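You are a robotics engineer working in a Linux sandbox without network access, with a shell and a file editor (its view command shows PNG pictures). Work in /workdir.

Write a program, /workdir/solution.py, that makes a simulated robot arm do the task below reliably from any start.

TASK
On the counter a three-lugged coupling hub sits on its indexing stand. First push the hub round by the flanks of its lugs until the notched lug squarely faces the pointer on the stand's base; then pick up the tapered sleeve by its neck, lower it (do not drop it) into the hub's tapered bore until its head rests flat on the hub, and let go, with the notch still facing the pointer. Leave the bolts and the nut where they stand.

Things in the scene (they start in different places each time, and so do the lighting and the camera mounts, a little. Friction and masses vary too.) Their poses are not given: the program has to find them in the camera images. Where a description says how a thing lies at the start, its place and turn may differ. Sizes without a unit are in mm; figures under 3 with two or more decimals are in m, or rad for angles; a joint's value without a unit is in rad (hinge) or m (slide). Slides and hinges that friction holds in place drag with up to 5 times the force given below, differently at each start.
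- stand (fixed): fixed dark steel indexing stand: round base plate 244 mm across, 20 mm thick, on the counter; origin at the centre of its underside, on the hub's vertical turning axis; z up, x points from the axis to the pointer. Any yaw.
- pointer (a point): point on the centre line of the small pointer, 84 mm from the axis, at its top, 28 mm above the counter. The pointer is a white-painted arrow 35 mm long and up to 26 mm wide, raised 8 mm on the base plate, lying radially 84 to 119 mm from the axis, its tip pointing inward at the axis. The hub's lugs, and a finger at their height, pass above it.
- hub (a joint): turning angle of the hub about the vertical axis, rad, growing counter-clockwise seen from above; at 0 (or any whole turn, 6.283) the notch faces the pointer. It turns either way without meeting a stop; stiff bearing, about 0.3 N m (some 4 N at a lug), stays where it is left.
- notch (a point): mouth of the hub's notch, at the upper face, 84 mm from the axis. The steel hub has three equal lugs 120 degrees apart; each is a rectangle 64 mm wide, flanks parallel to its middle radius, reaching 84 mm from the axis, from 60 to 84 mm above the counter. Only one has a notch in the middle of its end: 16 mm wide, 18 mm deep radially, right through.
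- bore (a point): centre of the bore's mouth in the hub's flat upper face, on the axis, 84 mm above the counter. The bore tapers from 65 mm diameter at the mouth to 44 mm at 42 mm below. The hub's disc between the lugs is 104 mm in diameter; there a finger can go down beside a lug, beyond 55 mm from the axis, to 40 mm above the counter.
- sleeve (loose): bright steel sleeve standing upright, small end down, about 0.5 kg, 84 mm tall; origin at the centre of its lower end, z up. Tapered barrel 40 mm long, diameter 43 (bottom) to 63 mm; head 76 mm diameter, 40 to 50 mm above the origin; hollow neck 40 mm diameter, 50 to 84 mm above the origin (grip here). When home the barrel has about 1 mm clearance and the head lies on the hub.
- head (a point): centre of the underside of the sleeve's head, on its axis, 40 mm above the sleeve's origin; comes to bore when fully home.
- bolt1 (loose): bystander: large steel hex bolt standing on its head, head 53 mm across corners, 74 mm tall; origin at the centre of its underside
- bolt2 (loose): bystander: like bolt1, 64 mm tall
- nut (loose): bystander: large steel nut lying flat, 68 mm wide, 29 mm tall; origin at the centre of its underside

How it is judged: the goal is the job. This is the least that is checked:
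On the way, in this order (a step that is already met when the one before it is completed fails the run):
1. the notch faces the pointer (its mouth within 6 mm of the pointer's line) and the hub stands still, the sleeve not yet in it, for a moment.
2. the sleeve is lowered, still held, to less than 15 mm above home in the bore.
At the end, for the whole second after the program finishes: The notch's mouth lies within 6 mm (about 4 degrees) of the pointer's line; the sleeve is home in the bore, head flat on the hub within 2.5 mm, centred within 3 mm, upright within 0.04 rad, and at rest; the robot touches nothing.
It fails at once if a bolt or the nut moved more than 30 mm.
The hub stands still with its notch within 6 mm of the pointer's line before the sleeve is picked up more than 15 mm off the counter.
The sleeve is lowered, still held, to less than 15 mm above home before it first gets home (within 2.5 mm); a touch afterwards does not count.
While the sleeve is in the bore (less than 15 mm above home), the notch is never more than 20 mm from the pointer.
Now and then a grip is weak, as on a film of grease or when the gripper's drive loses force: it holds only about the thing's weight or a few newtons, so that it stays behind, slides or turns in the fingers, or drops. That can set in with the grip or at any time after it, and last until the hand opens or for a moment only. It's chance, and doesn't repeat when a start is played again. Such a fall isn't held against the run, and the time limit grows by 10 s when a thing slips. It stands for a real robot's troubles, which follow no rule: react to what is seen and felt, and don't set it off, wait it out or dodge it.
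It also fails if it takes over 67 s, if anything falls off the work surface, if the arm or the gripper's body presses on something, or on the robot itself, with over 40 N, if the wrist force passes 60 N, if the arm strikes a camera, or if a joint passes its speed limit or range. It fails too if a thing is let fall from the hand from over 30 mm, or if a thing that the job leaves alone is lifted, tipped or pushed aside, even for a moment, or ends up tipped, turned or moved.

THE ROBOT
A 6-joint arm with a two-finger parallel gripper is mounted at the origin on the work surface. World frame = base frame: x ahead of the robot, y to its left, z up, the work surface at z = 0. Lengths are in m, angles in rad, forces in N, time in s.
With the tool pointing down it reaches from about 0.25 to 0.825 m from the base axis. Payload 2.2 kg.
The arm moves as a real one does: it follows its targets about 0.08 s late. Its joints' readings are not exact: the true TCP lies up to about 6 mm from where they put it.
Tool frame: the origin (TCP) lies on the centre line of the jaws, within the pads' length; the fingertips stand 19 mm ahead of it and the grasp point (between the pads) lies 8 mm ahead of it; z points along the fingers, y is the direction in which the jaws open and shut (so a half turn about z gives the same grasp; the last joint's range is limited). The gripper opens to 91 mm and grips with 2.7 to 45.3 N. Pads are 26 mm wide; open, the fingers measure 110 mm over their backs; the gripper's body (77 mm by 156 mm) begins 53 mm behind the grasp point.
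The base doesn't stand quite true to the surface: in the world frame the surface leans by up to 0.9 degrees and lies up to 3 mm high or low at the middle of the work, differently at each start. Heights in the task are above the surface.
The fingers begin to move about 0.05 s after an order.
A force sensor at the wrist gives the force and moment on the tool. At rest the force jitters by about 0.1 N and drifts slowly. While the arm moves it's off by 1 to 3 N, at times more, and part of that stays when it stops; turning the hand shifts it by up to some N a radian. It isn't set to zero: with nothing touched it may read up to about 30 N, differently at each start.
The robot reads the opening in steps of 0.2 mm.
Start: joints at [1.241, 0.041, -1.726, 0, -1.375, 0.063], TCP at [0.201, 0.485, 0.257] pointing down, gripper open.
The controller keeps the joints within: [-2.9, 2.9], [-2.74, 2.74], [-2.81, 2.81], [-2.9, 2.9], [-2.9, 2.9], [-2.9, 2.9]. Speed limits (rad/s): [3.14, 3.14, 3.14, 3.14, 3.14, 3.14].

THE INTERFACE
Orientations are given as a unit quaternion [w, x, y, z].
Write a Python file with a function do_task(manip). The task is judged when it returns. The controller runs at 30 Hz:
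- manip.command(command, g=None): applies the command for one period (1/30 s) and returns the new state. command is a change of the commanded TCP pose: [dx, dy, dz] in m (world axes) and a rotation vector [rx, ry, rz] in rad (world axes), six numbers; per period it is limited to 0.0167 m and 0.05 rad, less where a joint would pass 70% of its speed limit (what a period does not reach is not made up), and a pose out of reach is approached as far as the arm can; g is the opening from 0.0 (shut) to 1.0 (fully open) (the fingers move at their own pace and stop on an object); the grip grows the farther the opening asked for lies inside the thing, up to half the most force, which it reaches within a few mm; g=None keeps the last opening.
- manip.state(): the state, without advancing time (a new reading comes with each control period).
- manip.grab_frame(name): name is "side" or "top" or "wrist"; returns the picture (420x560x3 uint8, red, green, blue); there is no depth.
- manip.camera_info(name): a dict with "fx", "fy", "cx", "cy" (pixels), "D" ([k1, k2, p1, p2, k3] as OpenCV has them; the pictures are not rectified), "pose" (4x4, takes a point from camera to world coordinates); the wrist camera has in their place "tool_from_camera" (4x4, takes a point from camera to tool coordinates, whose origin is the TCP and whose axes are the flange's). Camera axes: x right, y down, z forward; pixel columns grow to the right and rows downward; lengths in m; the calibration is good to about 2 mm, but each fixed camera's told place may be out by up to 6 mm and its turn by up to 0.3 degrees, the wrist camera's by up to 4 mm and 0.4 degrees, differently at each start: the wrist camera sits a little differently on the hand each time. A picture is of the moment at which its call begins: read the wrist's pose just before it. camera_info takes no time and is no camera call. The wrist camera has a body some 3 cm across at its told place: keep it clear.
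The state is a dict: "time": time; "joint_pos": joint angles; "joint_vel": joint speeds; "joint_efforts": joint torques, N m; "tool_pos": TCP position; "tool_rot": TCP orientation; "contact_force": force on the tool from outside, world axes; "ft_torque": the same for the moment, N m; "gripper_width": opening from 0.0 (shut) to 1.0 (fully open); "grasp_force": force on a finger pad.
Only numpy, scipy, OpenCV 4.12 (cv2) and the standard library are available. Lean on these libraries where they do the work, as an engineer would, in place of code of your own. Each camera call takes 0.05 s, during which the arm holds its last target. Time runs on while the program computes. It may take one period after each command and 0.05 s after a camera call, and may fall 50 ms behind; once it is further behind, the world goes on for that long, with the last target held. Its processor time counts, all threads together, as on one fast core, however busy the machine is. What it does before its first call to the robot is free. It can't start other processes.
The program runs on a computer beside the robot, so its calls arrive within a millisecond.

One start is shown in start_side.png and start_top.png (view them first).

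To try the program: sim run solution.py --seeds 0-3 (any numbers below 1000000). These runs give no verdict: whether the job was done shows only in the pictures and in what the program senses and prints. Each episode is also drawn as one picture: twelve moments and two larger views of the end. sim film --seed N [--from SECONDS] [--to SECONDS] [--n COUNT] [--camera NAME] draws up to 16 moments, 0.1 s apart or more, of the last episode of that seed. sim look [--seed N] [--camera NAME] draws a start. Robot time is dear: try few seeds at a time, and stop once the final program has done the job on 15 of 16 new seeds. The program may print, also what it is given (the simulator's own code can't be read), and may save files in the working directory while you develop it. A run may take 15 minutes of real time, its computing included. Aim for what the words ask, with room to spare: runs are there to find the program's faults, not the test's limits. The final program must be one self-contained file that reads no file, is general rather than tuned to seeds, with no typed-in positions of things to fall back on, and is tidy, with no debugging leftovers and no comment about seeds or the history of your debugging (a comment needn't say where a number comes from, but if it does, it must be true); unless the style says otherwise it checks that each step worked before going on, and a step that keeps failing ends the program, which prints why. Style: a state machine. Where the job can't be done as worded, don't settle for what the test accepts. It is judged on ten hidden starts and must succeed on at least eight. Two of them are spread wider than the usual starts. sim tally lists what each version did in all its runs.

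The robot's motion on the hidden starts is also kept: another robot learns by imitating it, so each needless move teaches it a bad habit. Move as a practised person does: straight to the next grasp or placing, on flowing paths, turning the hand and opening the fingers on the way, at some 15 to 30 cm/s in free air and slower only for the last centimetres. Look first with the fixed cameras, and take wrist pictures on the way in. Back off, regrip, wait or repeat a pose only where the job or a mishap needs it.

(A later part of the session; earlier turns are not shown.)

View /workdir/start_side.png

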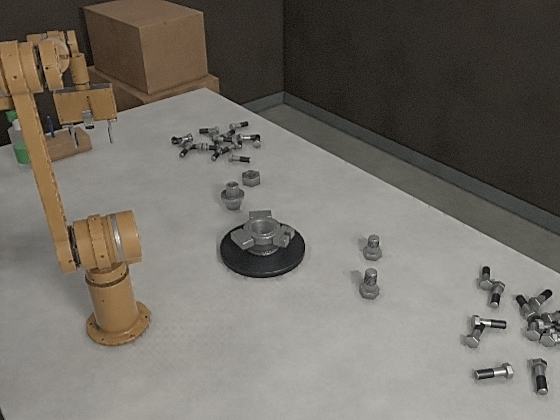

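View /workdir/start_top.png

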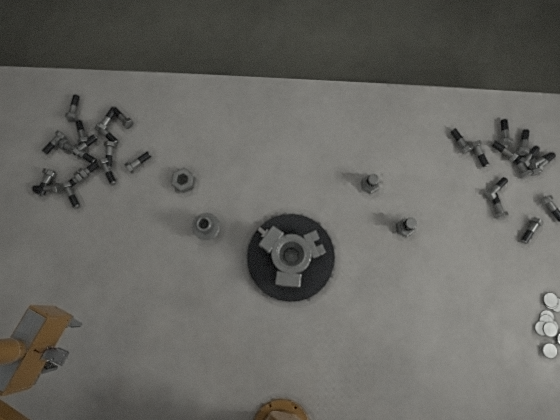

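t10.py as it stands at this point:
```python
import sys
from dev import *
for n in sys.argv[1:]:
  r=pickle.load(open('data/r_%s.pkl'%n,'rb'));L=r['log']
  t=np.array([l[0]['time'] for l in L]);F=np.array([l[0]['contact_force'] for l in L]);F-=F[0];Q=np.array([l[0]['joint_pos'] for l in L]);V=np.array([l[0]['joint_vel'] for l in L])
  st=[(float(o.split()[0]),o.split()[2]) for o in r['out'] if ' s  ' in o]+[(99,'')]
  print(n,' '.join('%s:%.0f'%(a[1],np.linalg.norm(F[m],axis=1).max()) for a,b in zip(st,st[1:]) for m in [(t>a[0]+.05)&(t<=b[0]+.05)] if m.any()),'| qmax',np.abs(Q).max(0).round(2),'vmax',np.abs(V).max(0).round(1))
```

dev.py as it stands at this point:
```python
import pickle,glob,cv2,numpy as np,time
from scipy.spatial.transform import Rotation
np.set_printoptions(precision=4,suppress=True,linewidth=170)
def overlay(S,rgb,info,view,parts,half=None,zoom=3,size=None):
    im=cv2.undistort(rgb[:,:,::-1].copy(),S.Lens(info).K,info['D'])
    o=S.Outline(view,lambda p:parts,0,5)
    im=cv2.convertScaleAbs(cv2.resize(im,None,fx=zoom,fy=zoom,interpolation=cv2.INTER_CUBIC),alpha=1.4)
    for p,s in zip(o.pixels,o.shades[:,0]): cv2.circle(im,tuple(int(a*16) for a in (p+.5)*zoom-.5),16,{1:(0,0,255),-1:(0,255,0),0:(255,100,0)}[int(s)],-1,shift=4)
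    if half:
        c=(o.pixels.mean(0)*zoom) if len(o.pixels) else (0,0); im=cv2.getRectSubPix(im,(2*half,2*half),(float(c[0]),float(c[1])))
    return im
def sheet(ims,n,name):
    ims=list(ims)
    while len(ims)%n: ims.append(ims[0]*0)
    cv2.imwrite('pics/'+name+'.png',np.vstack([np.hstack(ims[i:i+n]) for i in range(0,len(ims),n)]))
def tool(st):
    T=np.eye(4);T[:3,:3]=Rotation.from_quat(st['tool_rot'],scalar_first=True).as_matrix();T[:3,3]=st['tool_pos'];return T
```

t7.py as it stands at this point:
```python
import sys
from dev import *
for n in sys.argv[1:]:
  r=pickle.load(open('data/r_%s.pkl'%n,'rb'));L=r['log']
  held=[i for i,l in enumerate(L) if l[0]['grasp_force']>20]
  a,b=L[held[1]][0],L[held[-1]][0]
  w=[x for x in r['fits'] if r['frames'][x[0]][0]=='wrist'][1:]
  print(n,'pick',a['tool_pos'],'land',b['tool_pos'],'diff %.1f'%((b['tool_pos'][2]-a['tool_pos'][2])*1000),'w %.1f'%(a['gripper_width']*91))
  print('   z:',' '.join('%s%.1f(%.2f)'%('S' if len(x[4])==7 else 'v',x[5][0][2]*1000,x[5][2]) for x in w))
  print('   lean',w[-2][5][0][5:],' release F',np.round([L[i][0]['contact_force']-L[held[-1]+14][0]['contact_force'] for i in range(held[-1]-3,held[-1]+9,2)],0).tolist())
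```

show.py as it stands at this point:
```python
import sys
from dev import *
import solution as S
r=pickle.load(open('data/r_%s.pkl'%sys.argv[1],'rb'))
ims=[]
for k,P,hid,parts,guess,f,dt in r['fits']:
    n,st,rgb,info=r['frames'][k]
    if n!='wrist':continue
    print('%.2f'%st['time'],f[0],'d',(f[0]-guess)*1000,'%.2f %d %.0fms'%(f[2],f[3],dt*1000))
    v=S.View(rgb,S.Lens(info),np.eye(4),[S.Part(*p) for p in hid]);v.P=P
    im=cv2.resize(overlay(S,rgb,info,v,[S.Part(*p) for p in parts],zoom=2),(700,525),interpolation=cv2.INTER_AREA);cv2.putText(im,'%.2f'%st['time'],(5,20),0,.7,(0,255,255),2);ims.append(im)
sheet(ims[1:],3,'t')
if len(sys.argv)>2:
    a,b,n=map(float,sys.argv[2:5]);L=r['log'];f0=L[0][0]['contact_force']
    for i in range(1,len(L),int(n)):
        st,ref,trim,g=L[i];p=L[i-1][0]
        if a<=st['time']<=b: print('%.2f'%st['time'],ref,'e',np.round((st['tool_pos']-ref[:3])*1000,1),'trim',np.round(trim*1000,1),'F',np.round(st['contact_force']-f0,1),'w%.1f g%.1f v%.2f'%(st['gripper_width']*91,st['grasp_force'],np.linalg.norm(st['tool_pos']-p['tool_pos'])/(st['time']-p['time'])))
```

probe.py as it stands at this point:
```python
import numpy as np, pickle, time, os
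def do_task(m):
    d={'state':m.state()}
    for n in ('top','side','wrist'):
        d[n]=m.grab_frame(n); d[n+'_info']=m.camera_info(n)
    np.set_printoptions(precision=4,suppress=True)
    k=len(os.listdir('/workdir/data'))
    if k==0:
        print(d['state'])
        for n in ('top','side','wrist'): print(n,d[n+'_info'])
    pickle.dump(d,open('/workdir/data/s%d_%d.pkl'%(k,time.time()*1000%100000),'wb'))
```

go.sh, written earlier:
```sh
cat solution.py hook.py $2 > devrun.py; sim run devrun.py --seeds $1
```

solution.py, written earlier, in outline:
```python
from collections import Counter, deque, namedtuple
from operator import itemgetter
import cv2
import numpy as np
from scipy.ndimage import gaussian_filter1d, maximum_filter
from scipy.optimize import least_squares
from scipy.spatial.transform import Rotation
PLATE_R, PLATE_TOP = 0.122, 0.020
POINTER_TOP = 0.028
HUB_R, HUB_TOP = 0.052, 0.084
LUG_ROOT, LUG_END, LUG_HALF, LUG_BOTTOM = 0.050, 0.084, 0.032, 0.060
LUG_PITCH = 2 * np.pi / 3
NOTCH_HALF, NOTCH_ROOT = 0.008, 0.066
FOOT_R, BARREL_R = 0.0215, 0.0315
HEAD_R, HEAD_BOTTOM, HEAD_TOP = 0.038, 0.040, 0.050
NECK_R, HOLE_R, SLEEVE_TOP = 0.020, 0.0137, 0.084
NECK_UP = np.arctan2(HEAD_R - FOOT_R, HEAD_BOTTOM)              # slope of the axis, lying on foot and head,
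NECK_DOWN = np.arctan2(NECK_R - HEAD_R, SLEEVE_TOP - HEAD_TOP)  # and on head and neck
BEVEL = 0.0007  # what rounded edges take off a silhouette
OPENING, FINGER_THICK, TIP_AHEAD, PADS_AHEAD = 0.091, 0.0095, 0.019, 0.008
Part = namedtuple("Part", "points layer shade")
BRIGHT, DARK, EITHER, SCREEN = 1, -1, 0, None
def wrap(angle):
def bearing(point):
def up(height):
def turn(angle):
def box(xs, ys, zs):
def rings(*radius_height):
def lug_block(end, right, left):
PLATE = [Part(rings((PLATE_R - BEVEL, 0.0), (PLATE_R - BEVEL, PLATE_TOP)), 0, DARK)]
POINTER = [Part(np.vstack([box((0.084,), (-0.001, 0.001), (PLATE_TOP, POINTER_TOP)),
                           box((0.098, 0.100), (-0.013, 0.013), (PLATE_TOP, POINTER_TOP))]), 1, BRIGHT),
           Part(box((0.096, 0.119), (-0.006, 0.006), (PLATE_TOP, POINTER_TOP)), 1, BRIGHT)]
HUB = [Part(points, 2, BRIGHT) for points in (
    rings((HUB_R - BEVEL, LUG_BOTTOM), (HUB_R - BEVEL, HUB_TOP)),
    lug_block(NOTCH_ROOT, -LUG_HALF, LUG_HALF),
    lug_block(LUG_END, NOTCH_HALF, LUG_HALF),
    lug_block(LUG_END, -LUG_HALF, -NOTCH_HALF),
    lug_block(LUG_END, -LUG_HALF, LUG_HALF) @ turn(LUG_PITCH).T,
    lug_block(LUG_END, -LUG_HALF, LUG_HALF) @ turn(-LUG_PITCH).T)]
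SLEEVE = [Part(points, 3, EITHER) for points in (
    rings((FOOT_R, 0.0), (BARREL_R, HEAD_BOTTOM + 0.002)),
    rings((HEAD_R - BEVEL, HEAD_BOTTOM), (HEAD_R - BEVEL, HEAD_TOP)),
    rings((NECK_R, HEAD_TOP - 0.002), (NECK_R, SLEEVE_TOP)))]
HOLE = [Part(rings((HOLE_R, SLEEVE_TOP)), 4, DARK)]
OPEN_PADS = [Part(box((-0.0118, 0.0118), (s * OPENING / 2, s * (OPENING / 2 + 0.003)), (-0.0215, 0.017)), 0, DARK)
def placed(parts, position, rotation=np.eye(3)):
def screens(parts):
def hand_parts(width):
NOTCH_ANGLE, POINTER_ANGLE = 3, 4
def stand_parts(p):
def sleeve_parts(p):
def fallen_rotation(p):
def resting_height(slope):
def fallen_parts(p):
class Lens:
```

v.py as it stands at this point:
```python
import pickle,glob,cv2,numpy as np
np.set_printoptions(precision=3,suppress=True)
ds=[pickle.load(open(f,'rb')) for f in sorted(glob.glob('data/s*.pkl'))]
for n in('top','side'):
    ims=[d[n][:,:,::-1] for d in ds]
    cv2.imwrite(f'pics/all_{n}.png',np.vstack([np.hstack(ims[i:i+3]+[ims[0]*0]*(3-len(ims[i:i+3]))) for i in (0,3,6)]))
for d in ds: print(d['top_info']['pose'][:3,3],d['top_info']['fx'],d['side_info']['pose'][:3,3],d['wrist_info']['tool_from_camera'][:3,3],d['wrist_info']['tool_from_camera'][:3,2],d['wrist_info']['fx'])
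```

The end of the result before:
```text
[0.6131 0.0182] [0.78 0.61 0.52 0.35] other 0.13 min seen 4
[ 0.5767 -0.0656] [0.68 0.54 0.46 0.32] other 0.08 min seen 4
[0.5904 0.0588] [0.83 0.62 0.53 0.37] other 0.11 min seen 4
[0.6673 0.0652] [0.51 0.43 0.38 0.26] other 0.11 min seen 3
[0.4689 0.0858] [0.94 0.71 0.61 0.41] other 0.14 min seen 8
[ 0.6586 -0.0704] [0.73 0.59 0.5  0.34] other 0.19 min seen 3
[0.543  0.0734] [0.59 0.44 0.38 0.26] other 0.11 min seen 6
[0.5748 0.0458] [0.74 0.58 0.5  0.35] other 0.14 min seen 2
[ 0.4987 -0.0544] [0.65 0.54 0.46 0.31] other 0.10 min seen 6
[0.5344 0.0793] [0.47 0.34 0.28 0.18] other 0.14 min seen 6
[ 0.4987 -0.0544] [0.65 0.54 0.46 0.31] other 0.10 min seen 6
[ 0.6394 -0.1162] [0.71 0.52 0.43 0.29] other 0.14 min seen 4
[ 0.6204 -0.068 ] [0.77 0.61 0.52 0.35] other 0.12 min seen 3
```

```bash
cd /workdir; cat > chk.py <<'E'
_J3=Job
class Job(_J3):
    def grip(self):
        self.eyes.fixed('top');return super().grip()
E
sh go.sh 20-23 chk.py | tee o.txt | grep -v ' s  '; R=$(grep rec o.txt | grep -v recover | awk '{print $2}'); python3 t10.py $R
cat > t13.py <<'E'
import sys
from dev import *
import solution as S
ims=[]
for n in sys.argv[1:]:
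  r=pickle.load(open('data/r_%s.pkl'%n,'rb'));f=[f for f in r['frames'] if f[0]=='top'][-1]
  v=S.View(f[2],S.Lens(f[3]),f[3]['pose']);p0=[x for x in r['fits'] if len(x[4])==7][0][5][0];p0[3]=p0[4]
  g=S.fit_model(v,S.stand_parts,p0,[.002]*3+[.1,.05,.005,.005],{3:.15},spacing=2);print(n,'top says %.1f mm'%(84*S.wrap(g.p[4]-g.p[3])),g.support,[round(x[5][2],2) for x in r['fits']])
  ims.append(overlay(S,f[2],f[3],v,S.stand_parts(g.p),240,4))
sheet(ims,4,'t')
E
python3 t13.py $R
```

View /workdir/pics/t.png

```text
seed 20: stopped at 14.85 s: the arm or the gripper's body pressed on something with over 40 N (arm upper on table_c0) (14.85 s, 0.19 s of it while the program computed)
  peaks (forces smoothed over 0.04 s; joint_speed as a share of its limit): {'wrist_N': 25.7, 'joint_speed': 0.7}
  printed:
    rec 17267878
seed 21: ran (14.57 s, 0.05 s of it while the program computed)
  peaks (forces smoothed over 0.04 s; joint_speed as a share of its limit): {'wrist_N': 16.35, 'joint_speed': 0.45}
  printed:
             notch -0.0 mm from the pointer, sleeve 2.7 mm off centre and +5.6 mm above home
    done: the notch faces the pointer and the sleeve is home
    rec 17269897
seed 22: ran (14.78 s, 0.07 s of it while the program computed)
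  peaks (forces smoothed over 0.04 s; joint_speed as a share of its limit): {'wrist_N': 13.39, 'joint_speed': 0.48}
  printed:
             notch +0.2 mm from the pointer, sleeve 1.6 mm off centre and +1.2 mm above home
    done: the notch faces the pointer and the sleeve is home
    rec 17286511
seed 23: ran (14.44 s, 0.06 s of it while the program computed)
  peaks (forces smoothed over 0.04 s; joint_speed as a share of its limit): {'wrist_N': 28.27, 'joint_speed': 0.45}
  printed:
             notch -0.7 mm from the pointer, sleeve 1.4 mm off centre and +0.2 mm above home
    done: the notch faces the pointer and the sleeve is home
    rec 17271094
seed 20 drawn, picture: /workdir/pics/film_33_20.png
seed 21 drawn, picture: /workdir/pics/film_33_21.png
seed 22 drawn, picture: /workdir/pics/film_33_22.png
seed 23 drawn, picture: /workdir/pics/film_33_23.png
4 run
Traceback (most recent call last):
  File "/workdir/t10.py", line 4, in <module>
    r=pickle.load(open('data/r_%s.pkl'%n,'rb'));L=r['log']
                  ~~~~^^^^^^^^^^^^^^^^^^^^^^^^
FileNotFoundError: [Errno 2] No such file or directory: 'data/r_17267878.pkl'
Traceback (most recent call last):
  File "/workdir/t13.py", line 6, in <module>
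    r=pickle.load(open('data/r_%s.pkl'%n,'rb'));f=[f for f in r['frames'] if f[0]=='top'][-1]
                  ~~~~^^^^^^^^^^^^^^^^^^^^^^^^
FileNotFoundError: [Errno 2] No such file or directory: 'data/r_17267878.pkl'
```

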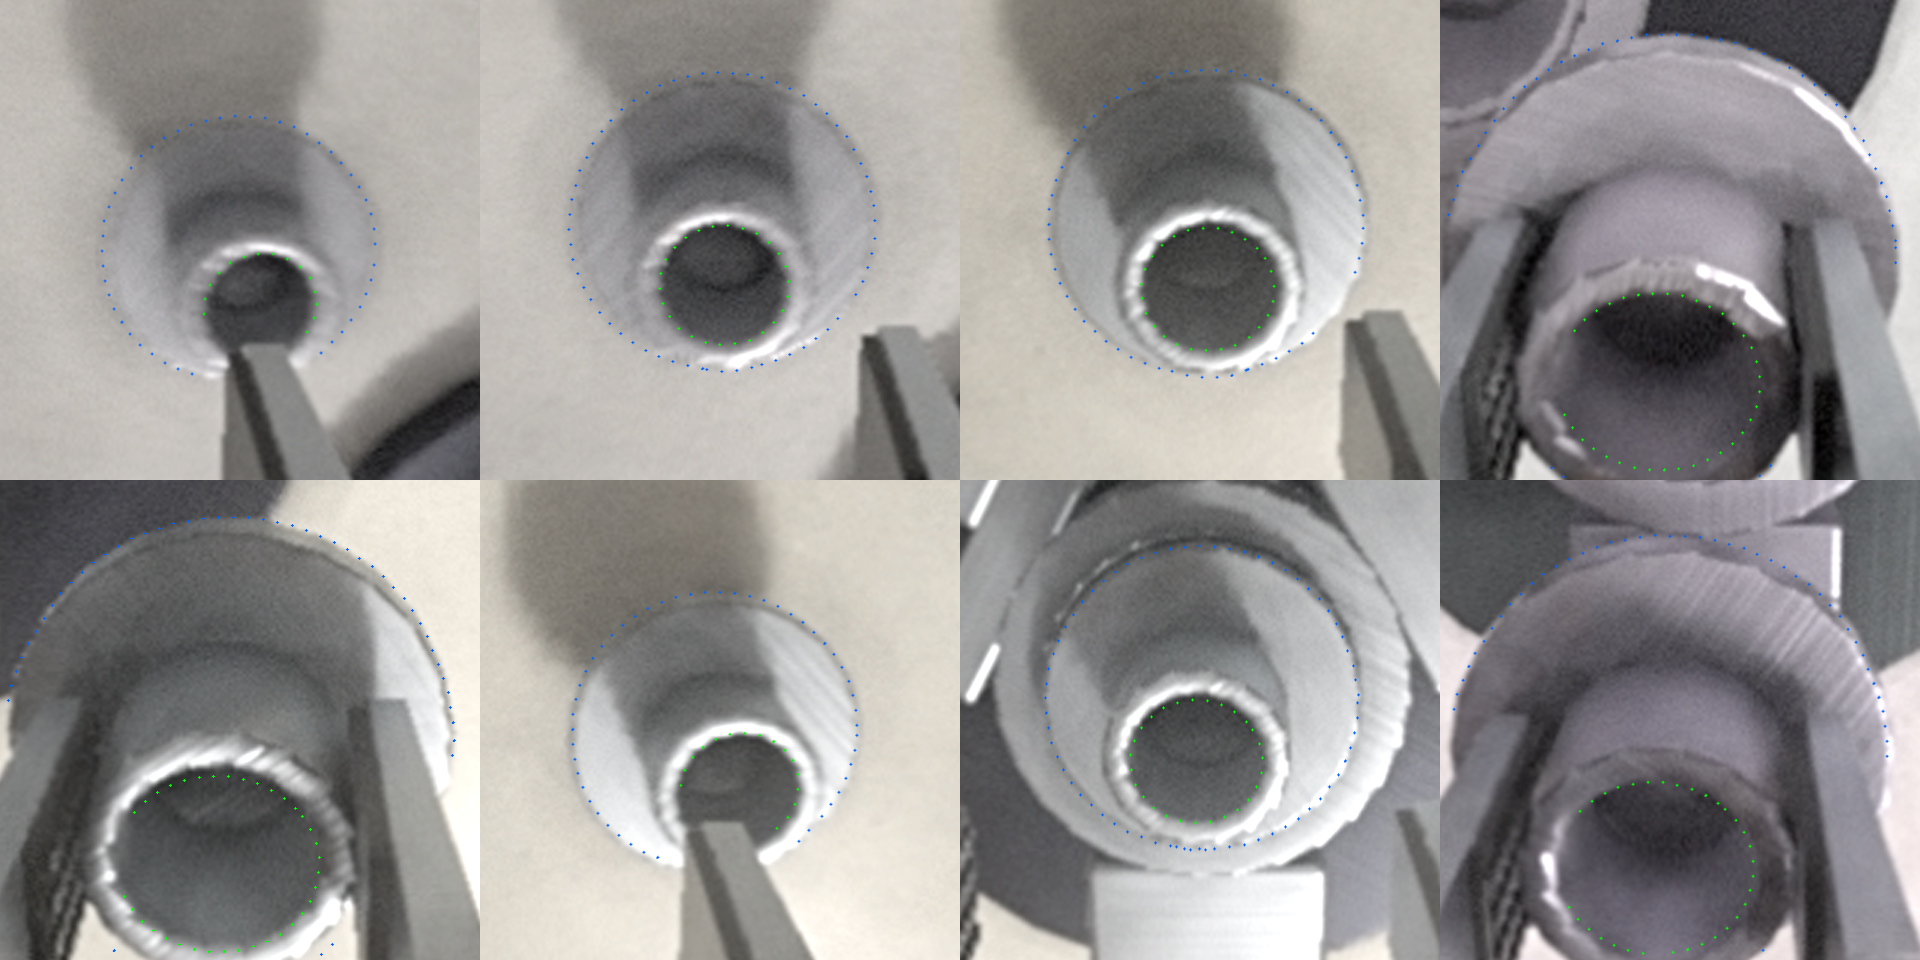

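```bash
cd /workdir; head -16 o.txt; python3 t13.py 17269897 17286511 17271094; cp pics/t.png pics/t2.png; python3 t10.py 17269897 17286511 17271094; python3 t7.py 17269897;  python3 show.py 17269897; sim film --seed 20 --from 7.5 --to 14.85 --n 16 --camera side
```

View /workdir/pics/film_33_20.png

View /workdir/pics/t.png

```text
seed 20: stopped at 14.85 s: the arm or the gripper's body pressed on something with over 40 N (arm upper on table_c0) (14.85 s, 0.19 s of it while the program computed)
  peaks (forces smoothed over 0.04 s; joint_speed as a share of its limit): {'wrist_N': 25.7, 'joint_speed': 0.7}
  printed:
      0.0 s  survey
      0.0 s  reach_lug
      3.4 s  push
      6.5 s  reach_sleeve
      9.9 s  grip
     10.5 s  recover
     11.6 s  search
     14.3 s  examine
    rec 17267878
seed 21: ran (14.57 s, 0.05 s of it while the program computed)
  peaks (forces smoothed over 0.04 s; joint_speed as a share of its limit): {'wrist_N': 16.35, 'joint_speed': 0.45}
  printed:
      0.0 s  survey
17269897 top says 0.6 mm 0.8231046931407943 [np.float64(0.92), np.float64(0.81), np.float64(0.9), np.float64(0.92), np.float64(0.84), np.float64(0.84), np.float64(0.72), np.float64(0.63), np.float64(0.74), np.float64(0.75), np.float64(0.79), np.float64(0.8), np.float64(0.72), np.float64(0.68), np.float64(0.82), np.float64(0.75), np.float64(0.7)]
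17286511 top says 1.6 mm 0.8666666666666667 [np.float64(0.94), np.float64(0.89), np.float64(0.48), np.float64(0.53), np.float64(0.88), np.float64(0.69), np.float64(0.86), np.float64(0.79), np.float64(0.8), np.float64(0.7), np.float64(0.68), np.float64(0.71), np.float64(0.75), np.float64(0.78), np.float64(0.79), np.float64(0.55), np.float64(0.82), np.float64(0.81), np.float64(0.77)]
17271094 top says -0.6 mm 0.8461538461538461 [np.float64(0.91), np.float64(0.82), np.float64(0.88), np.float64(0.86), np.float64(0.82), np.float64(0.83), np.float64(0.74), np.float64(0.66), np.float64(0.67), np.float64(0.71), np.float64(0.8), np.float64(0.77), np.float64(0.73), np.float64(0.67), np.float64(0.79), np.float64(0.71), np.float64(0.71)]
17269897 reach_lug:4 push:16 reach_sleeve:8 grip:1 carry:7 seat:6 release:3 | qmax [1.24 0.69 1.84 0.01 1.37 2.16] vmax [0.6 0.5 0.6 0.1 0.4 1.4]
17286511 reach_lug:3 push:13 reach_sleeve:7 grip:4 carry:7 seat:6 release:3 | qmax [1.24 0.67 2.01 0.01 1.37 2.7 ] vmax [0.7 0.6 0.6 0.  0.4 1.5]
17271094 reach_lug:9 push:28 reach_sleeve:17 grip:4 carry:8 seat:6 release:4 | qmax [1.24 0.75 1.77 0.01 1.38 2.08] vmax [0.5 0.6 0.6 0.1 0.5 1.4]
17269897 pick [ 0.5418 -0.3435  0.0809] land [ 0.6565 -0.0627  0.1215] diff 40.6 w 39.0
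   z: S-0.1(0.84) S-0.5(0.72) S0.2(0.63) S1.3(0.74) S1.2(0.75) S1.2(0.79) v2.2(0.80) v6.3(0.72) v114.7(0.68) S0.6(0.82) v50.6(0.75) S1.0(0.70)
   lean []  release F [[-1.0, -2.0, 3.0], [-2.0, -2.0, 5.0], [-0.0, -1.0, 3.0], [-0.0, -1.0, 2.0], [0.0, -1.0, 2.0], [-0.0, -1.0, 2.0]]
0.15 [ 0.0022 -0.0007 -0.0014] d [ 2.1746 -0.6566 -1.4427] 0.84 130 28ms
2.77 [ 0.6579 -0.0608 -0.0001  1.1249  3.7117 -0.0012  0.0031] d [ 0.6841 -3.908  -1.3225  5.4319 -0.9063 -3.5537  0.7124] 0.84 193 104ms
3.05 [ 0.6575 -0.0616 -0.0005  1.1291  3.711  -0.0038  0.0042] d [-0.4517 -0.7534 -0.4418  4.1776 -0.7066 -2.5609  1.116 ] 0.72 218 40ms
5.67 [ 0.6559 -0.0618  0.0002  3.2362  3.7111 -0.0062  0.0049] d [-1.5676 -0.251   0.7823 13.5813  0.1439 -2.4548  0.7033] 0.63 121 58ms
5.95 [ 0.6564 -0.0614  0.0013  3.5101  3.7152 -0.0117  0.0012] d [ 0.4584  0.4209  1.0035 -6.7243  4.1105 -5.4708 -3.694 ] 0.74 146 68ms
6.20 [ 0.6562 -0.0615  0.0012  3.6429  3.7121 -0.0135  0.0002] d [-0.1523 -0.0776 -0.0073 -2.4634 -3.1138 -1.7951 -1.0081] 0.75 147 65ms
6.62 [ 0.6562 -0.0616  0.0012  3.7047  3.7116 -0.0141  0.    ] d [-0.021  -0.0718 -0.0314 -0.5846 -0.5756 -0.6496 -0.1918] 0.79 153 61ms
8.23 [ 0.5421 -0.3441  0.0022] d [-2.1904 -1.5382  3.6869] 0.80 74 38ms
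8.45 [ 0.5429 -0.344   0.0063] d [0.8015 0.0756 4.147 ] 0.72 108 24ms
10.82 [ 0.6112 -0.1652  0.1147] d [-0.7479  0.3265  9.5526] 0.68 80 31ms
11.07 [ 0.6567 -0.0634  0.0006  3.7004  3.7116 -0.0125 -0.001 ] d [ 0.5499 -1.855  -0.6372 -4.2736 -0.0026  1.6616 -0.9986] 0.82 195 32ms
13.12 [ 0.6601 -0.0622  0.0506] d [3.3553 1.2035 6.0417] 0.75 119 33ms
13.12 [ 0.6575 -0.0631  0.001   3.7124  3.7121 -0.0129 -0.0014] d [ 0.7526  0.3202  0.4742 12.0321  0.5682 -0.3742 -0.4249] 0.70 209 41ms
picture: /workdir/pics/part_2_20.png
```

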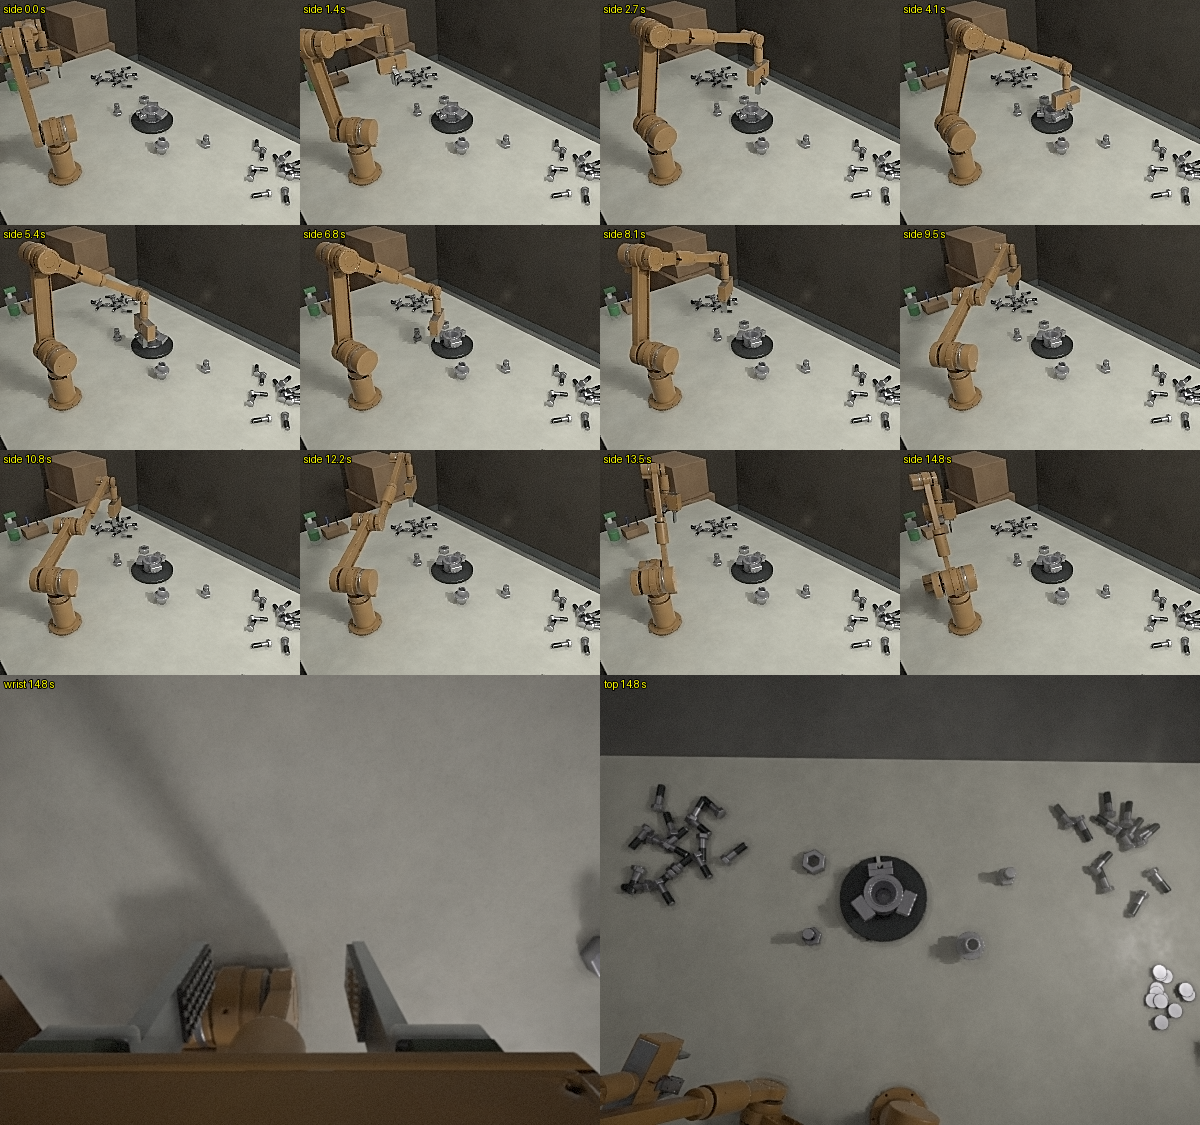

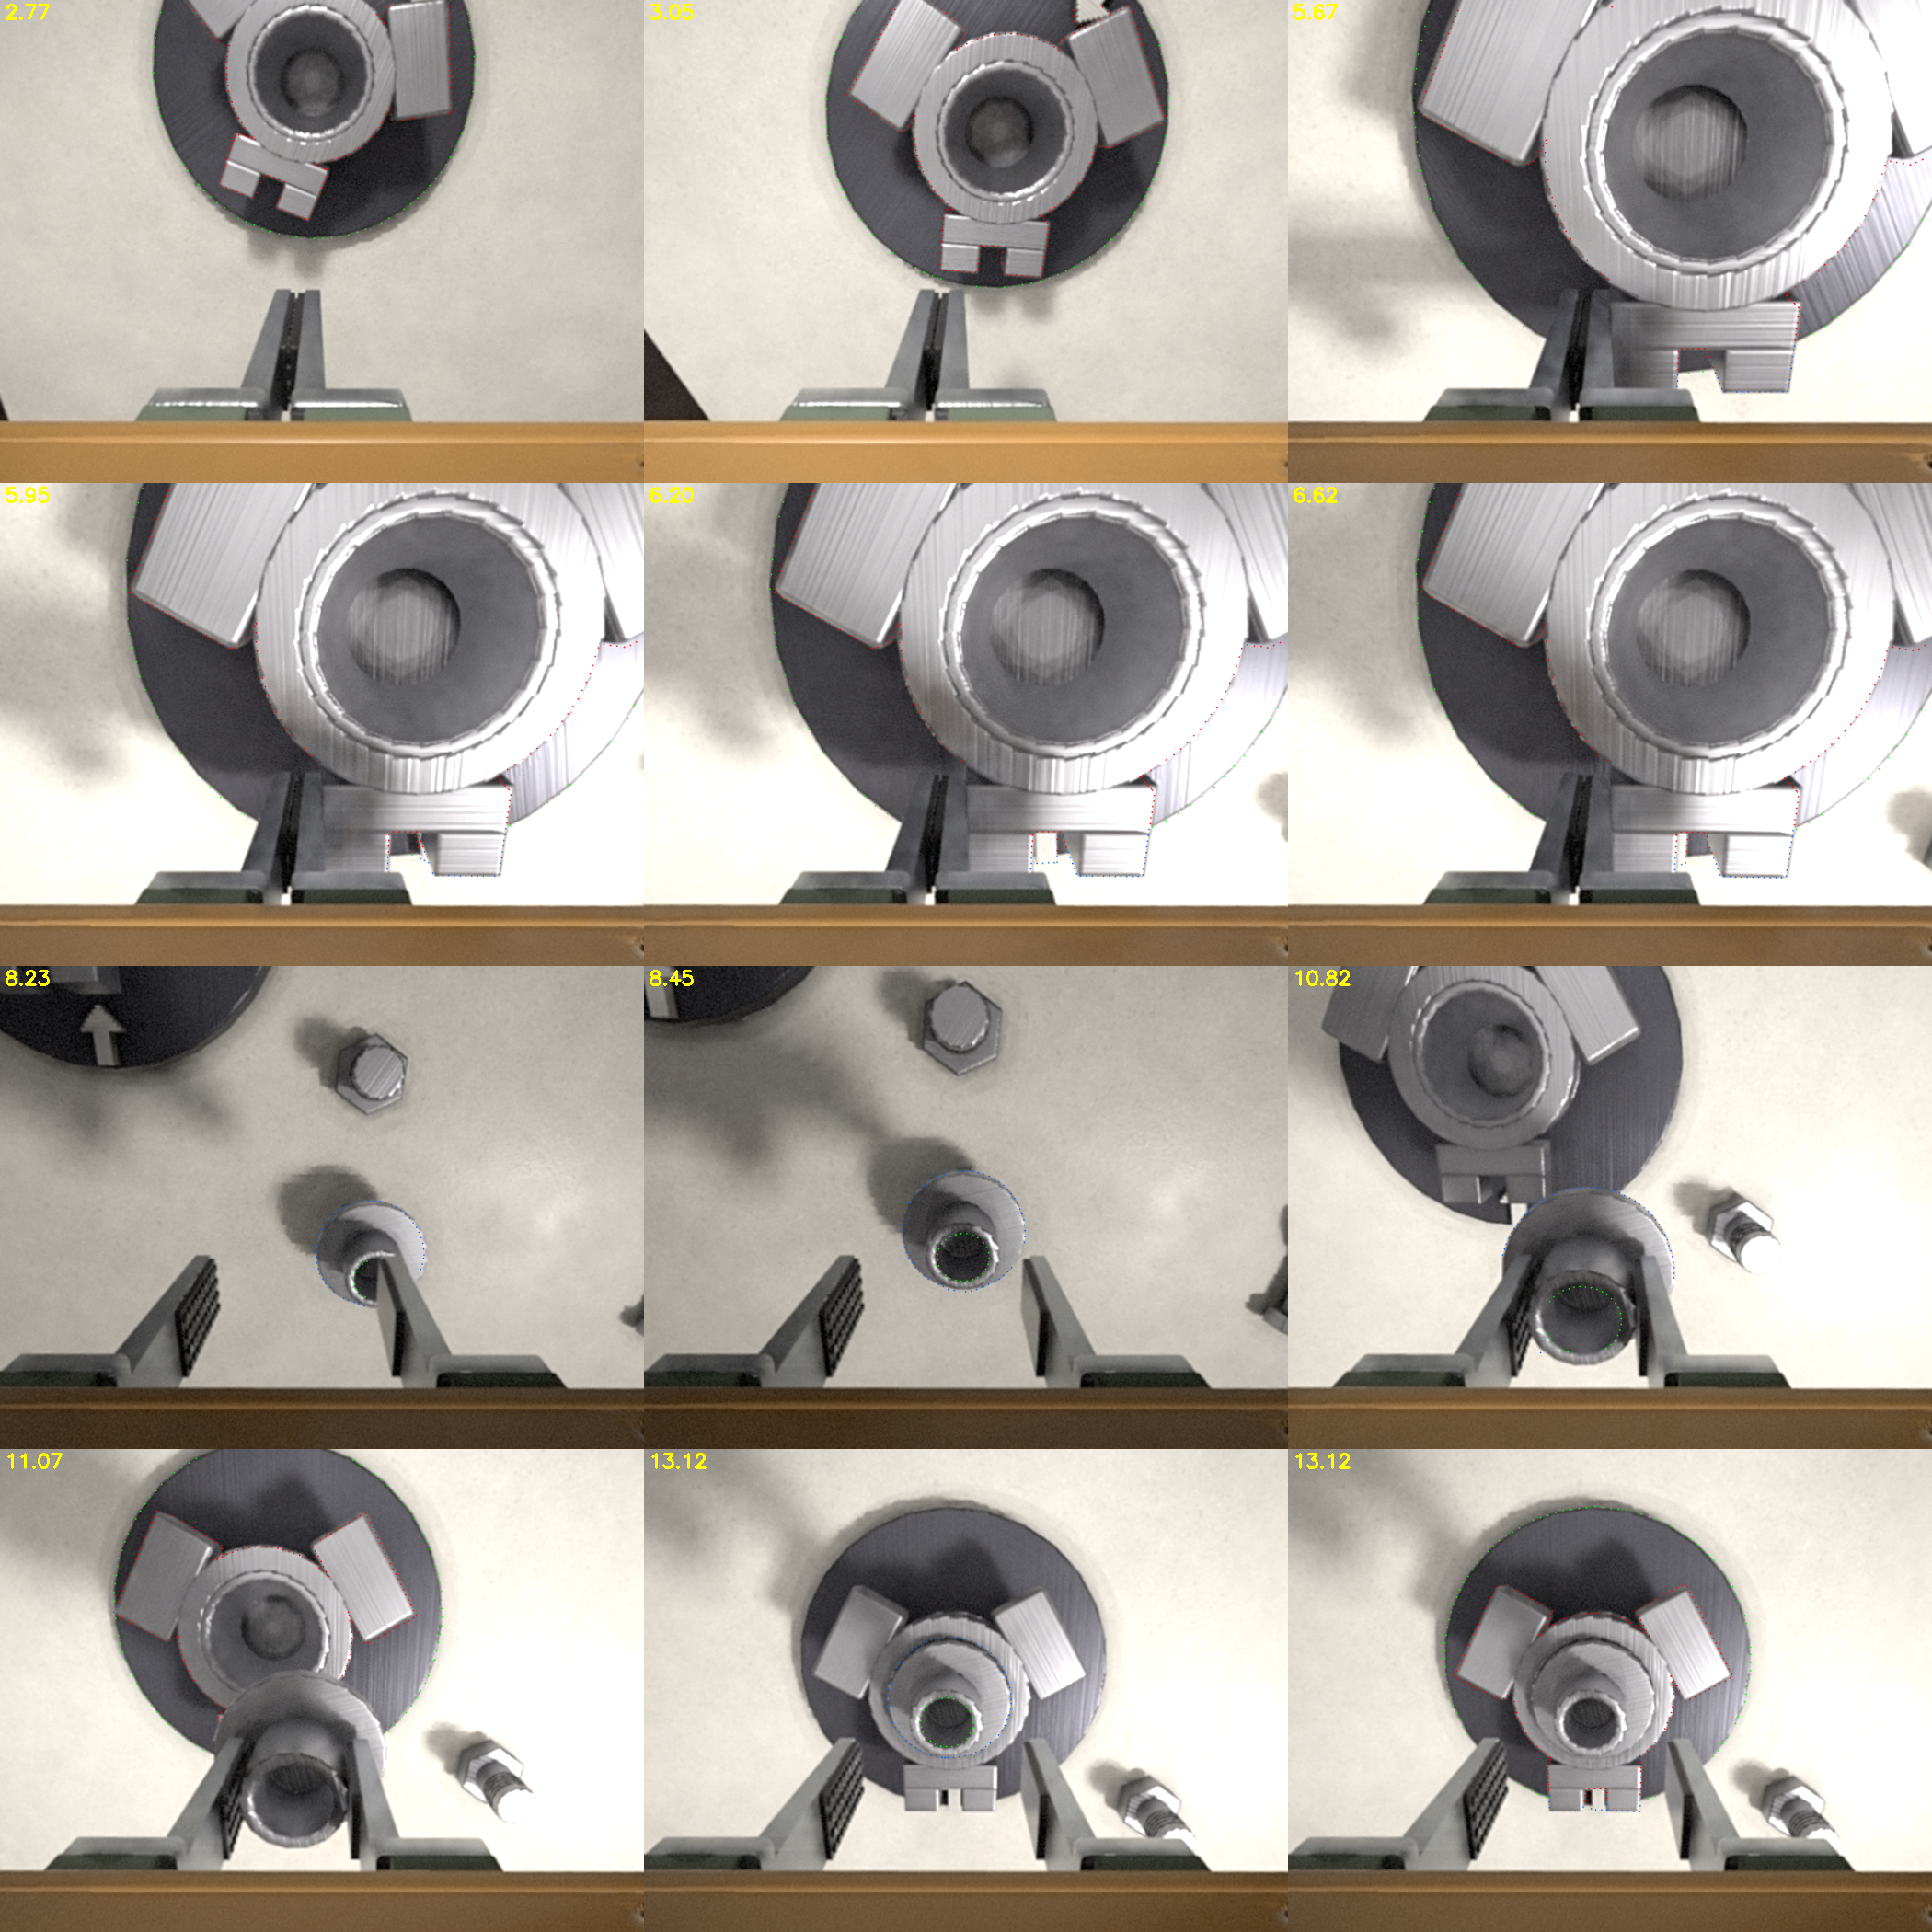

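```bash
cd /workdir; cat > probe.py <<'E'
import pickle, time
def do_task(m):
    d={'state':m.state()}
    for n in ('top','side','wrist'):
        d[n]=m.grab_frame(n); d[n+'_info']=m.camera_info(n)
    pickle.dump(d,open('/workdir/data/sb_%d.pkl'%(time.time()*1e6%1e10),'wb'))
E
sim run probe.py --seeds 20 >/dev/null; sim run probe.py --seeds 22 >/dev/null; sim run probe.py --seeds 30-55 | tail -1
cat > t14.py <<'E'
from dev import *
import solution as S
ims=[]
for i,f in enumerate(sorted(glob.glob('data/s*.pkl'))):
    d=pickle.load(open(f,'rb'))
    top,side=[S.View(d[n],S.Lens(d[n+'_info']),d[n+'_info']['pose']) for n in('top','side')]
    t=time.time();st=S.find_stand(top);s,p=S.find_upright(top,side,st.p);t=time.time()-t
    wi=d['wrist_info'];c=S.fit_model(S.View(d['wrist'],S.Lens(wi),wi['tool_from_camera']),lambda p:S.placed(S.OPEN_PADS,p),np.zeros(3),[.003]*3,{0:.005,1:.005,2:.004},spacing=3)
    print(i,st.p[:2],'mis %4.0f'%np.degrees(S.wrap(st.p[4]-st.p[3])),'%.2f'%st.support,'sleeve %.2f'%s,p[:2],'cal %.2f'%c.support,(c.p*1000).round(1),'%.2fs'%t)
    a=overlay(S,d['top'],d['top_info'],top,S.stand_parts(st.p),110,2);b=overlay(S,d['top'],d['top_info'],top,S.sleeve_parts(p),110,4)[:,45:175]
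    cv2.putText(a,str(i),(2,14),0,.5,(0,255,255),1);ims.append(np.hstack([a,b]))
sheet(ims,6,'t')
E
python3 t14.py
```

View /workdir/pics/t.png

```text
26 run
0 [0.6131 0.0182] mis  104 0.88 sleeve 0.92 [ 0.6661 -0.1595] cal 0.83 [-1.   0.5 -1.9] 0.18s
1 [ 0.5767 -0.0656] mis  -81 0.91 sleeve 0.93 [0.4751 0.3596] cal 0.81 [ 1.3 -0.7 -2.3] 0.16s
2 [0.5904 0.0588] mis  156 0.95 sleeve 0.93 [ 0.5057 -0.2503] cal 0.78 [-1.9 -0.3 -0.1] 0.13s
3 [0.6673 0.0652] mis -135 0.89 sleeve 0.93 [0.4849 0.2797] cal 0.90 [-0.5 -3.5 -1.3] 0.13s
4 [0.4689 0.0858] mis  -71 0.95 sleeve 0.91 [ 0.482  -0.1921] cal 0.83 [3.7 0.1 1.1] 0.17s
5 [ 0.6586 -0.0704] mis  154 0.85 sleeve 0.90 [ 0.4932 -0.1543] cal 0.90 [ 1.7 -0.7  2.4] 0.19s
6 [0.543  0.0734] mis   61 0.89 sleeve 0.85 [ 0.4309 -0.3168] cal 0.87 [ 1.1  0.4 -3.4] 0.21s
7 [0.5748 0.0458] mis -131 0.85 sleeve 0.94 [0.5281 0.3598] cal 0.87 [ 1.  -1.9 -1.6] 0.20s
8 [0.5701 0.0379] mis -159 0.94 sleeve 0.58 [0.6773 0.572 ] cal 0.81 [ 1.2 -0.6 -2.3] 0.38s
9 [ 0.564 -0.017] mis -172 0.89 sleeve 0.79 [0.6321 0.3309] cal 0.87 [-0.4 -0.3  0.7] 0.15s
10 [ 0.5566 -0.1617] mis  135 0.86 sleeve 0.83 [0.4603 0.178 ] cal 0.77 [ 3.   2.1 -0.9] 0.18s
11 [0.6317 0.0233] mis  110 0.89 sleeve 0.90 [ 0.593 -0.216] cal 0.85 [-1.1 -0.8  1.1] 0.14s
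12 [0.6273 0.0876] mis  160 0.82 sleeve 0.87 [0.4034 0.2615] cal 0.83 [ 4.6 -0.8  0.3] 0.18s
13 [0.585  0.1062] mis  134 0.90 sleeve 0.96 [0.4651 0.2435] cal 0.76 [ 1.5 -1.4 -2.2] 0.18s
14 [0.5569 0.0138] mis -177 0.86 sleeve 0.83 [ 0.6312 -0.2528] cal 0.86 [-1.4 -2.4 -1. ] 0.22s
15 [ 0.5533 -0.0939] mis -137 0.88 sleeve 0.91 [0.4467 0.2239] cal 0.82 [-0.2 -1.8  2.1] 0.19s
16 [0.6236 0.08  ] mis  134 0.82 sleeve 0.76 [ 0.421  -0.3383] cal 0.81 [1.3 0.7 1.3] 0.19s
17 [ 0.6091 -0.0412] mis  -81 0.83 sleeve 0.92 [0.5432 0.4096] cal 0.82 [-1.5  0.   1.7] 0.14s
18 [0.5321 0.0286] mis  161 0.91 sleeve 0.92 [0.5909 0.2729] cal 0.84 [ 2.5  0.9 -0.6] 0.17s
19 [0.5117 0.0415] mis   74 0.94 sleeve 0.94 [0.449  0.3761] cal 0.76 [-0.8 -0.2 -1.7] 0.15s
20 [0.5545 0.0221] mis  134 0.88 sleeve 0.90 [0.4827 0.3207] cal 0.95 [ 0.4 -3.4  2.2] 0.17s
21 [ 0.547  -0.0081] mis   94 0.88 sleeve 0.80 [0.5617 0.2372] cal 0.82 [ 3.2 -0.9 -3.3] 0.15s
22 [ 0.5241 -0.0715] mis  159 0.91 sleeve 0.95 [ 0.3914 -0.1987] cal 0.81 [ 3.9 -0.9 -1.1] 0.14s
23 [ 0.543  -0.0411] mis  -81 0.86 sleeve 0.91 [0.5431 0.2093] cal 0.82 [ 0.7 -2.4 -0.8] 0.16s
24 [ 0.5976 -0.0796] mis  -97 0.92 sleeve 0.83 [0.6484 0.2179] cal 0.82 [ 0.7 -3.4 -3.3] 0.33s
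25 [0.6215 0.0465] mis  177 0.82 sleeve 0.92 [0.4975 0.2358] cal 0.82 [-1.1 -1.   0.4] 0.23s
26 [0.6205 0.0646] mis   73 0.88 sleeve 0.92 [ 0.5193 -0.2279] cal 0.82 [ 3.6 -1.1 -0.5] 0.19s
27 [0.6326 0.0487] mis   66 0.89 sleeve 0.78 [ 0.5652 -0.2219] cal 0.83 [ 2.5 -1.4  2.1] 0.19s
28 [0.5198 0.1151] mis  142 0.90 sleeve 0.87 [ 0.5523 -0.4205] cal 0.83 [ 4.4 -3.2  0.9] 0.19s
29 [ 0.444  -0.0685] mis  141 0.93 sleeve 0.90 [ 0.5311 -0.2266] cal 0.85 [ 2.8  0.6 -1. ] 0.18s
30 [ 0.6477 -0.0525] mis -116 0.83 sleeve 0.88 [0.4646 0.3262] cal 0.76 [ 1.2  0.9 -0.9] 0.19s
31 [ 0.5256 -0.0025] mis  168 0.94 sleeve 0.84 [0.6129 0.2258] cal 0.83 [-1.6 -1.2  2.2] 0.20s
32 [ 0.5593 -0.0036] mis  111 0.89 sleeve 0.90 [ 0.3886 -0.3411] cal 0.87 [ 1.9 -2.   2.6] 0.19s
33 [0.6351 0.0784] mis  -83 0.86 sleeve 0.94 [ 0.6149 -0.203 ] cal 0.78 [ 1.9 -1.4  1.3] 0.13s
34 [ 0.4452 -0.1003] mis  -79 0.87 sleeve 0.82 [ 0.6522 -0.1978] cal 0.79 [ 0.9 -2.9  2.1] 0.19s
35 [0.5391 0.0376] mis -178 0.90 sleeve 0.93 [0.4361 0.2724] cal 0.84 [ 3.4 -1.7 -3.2] 0.16s
```

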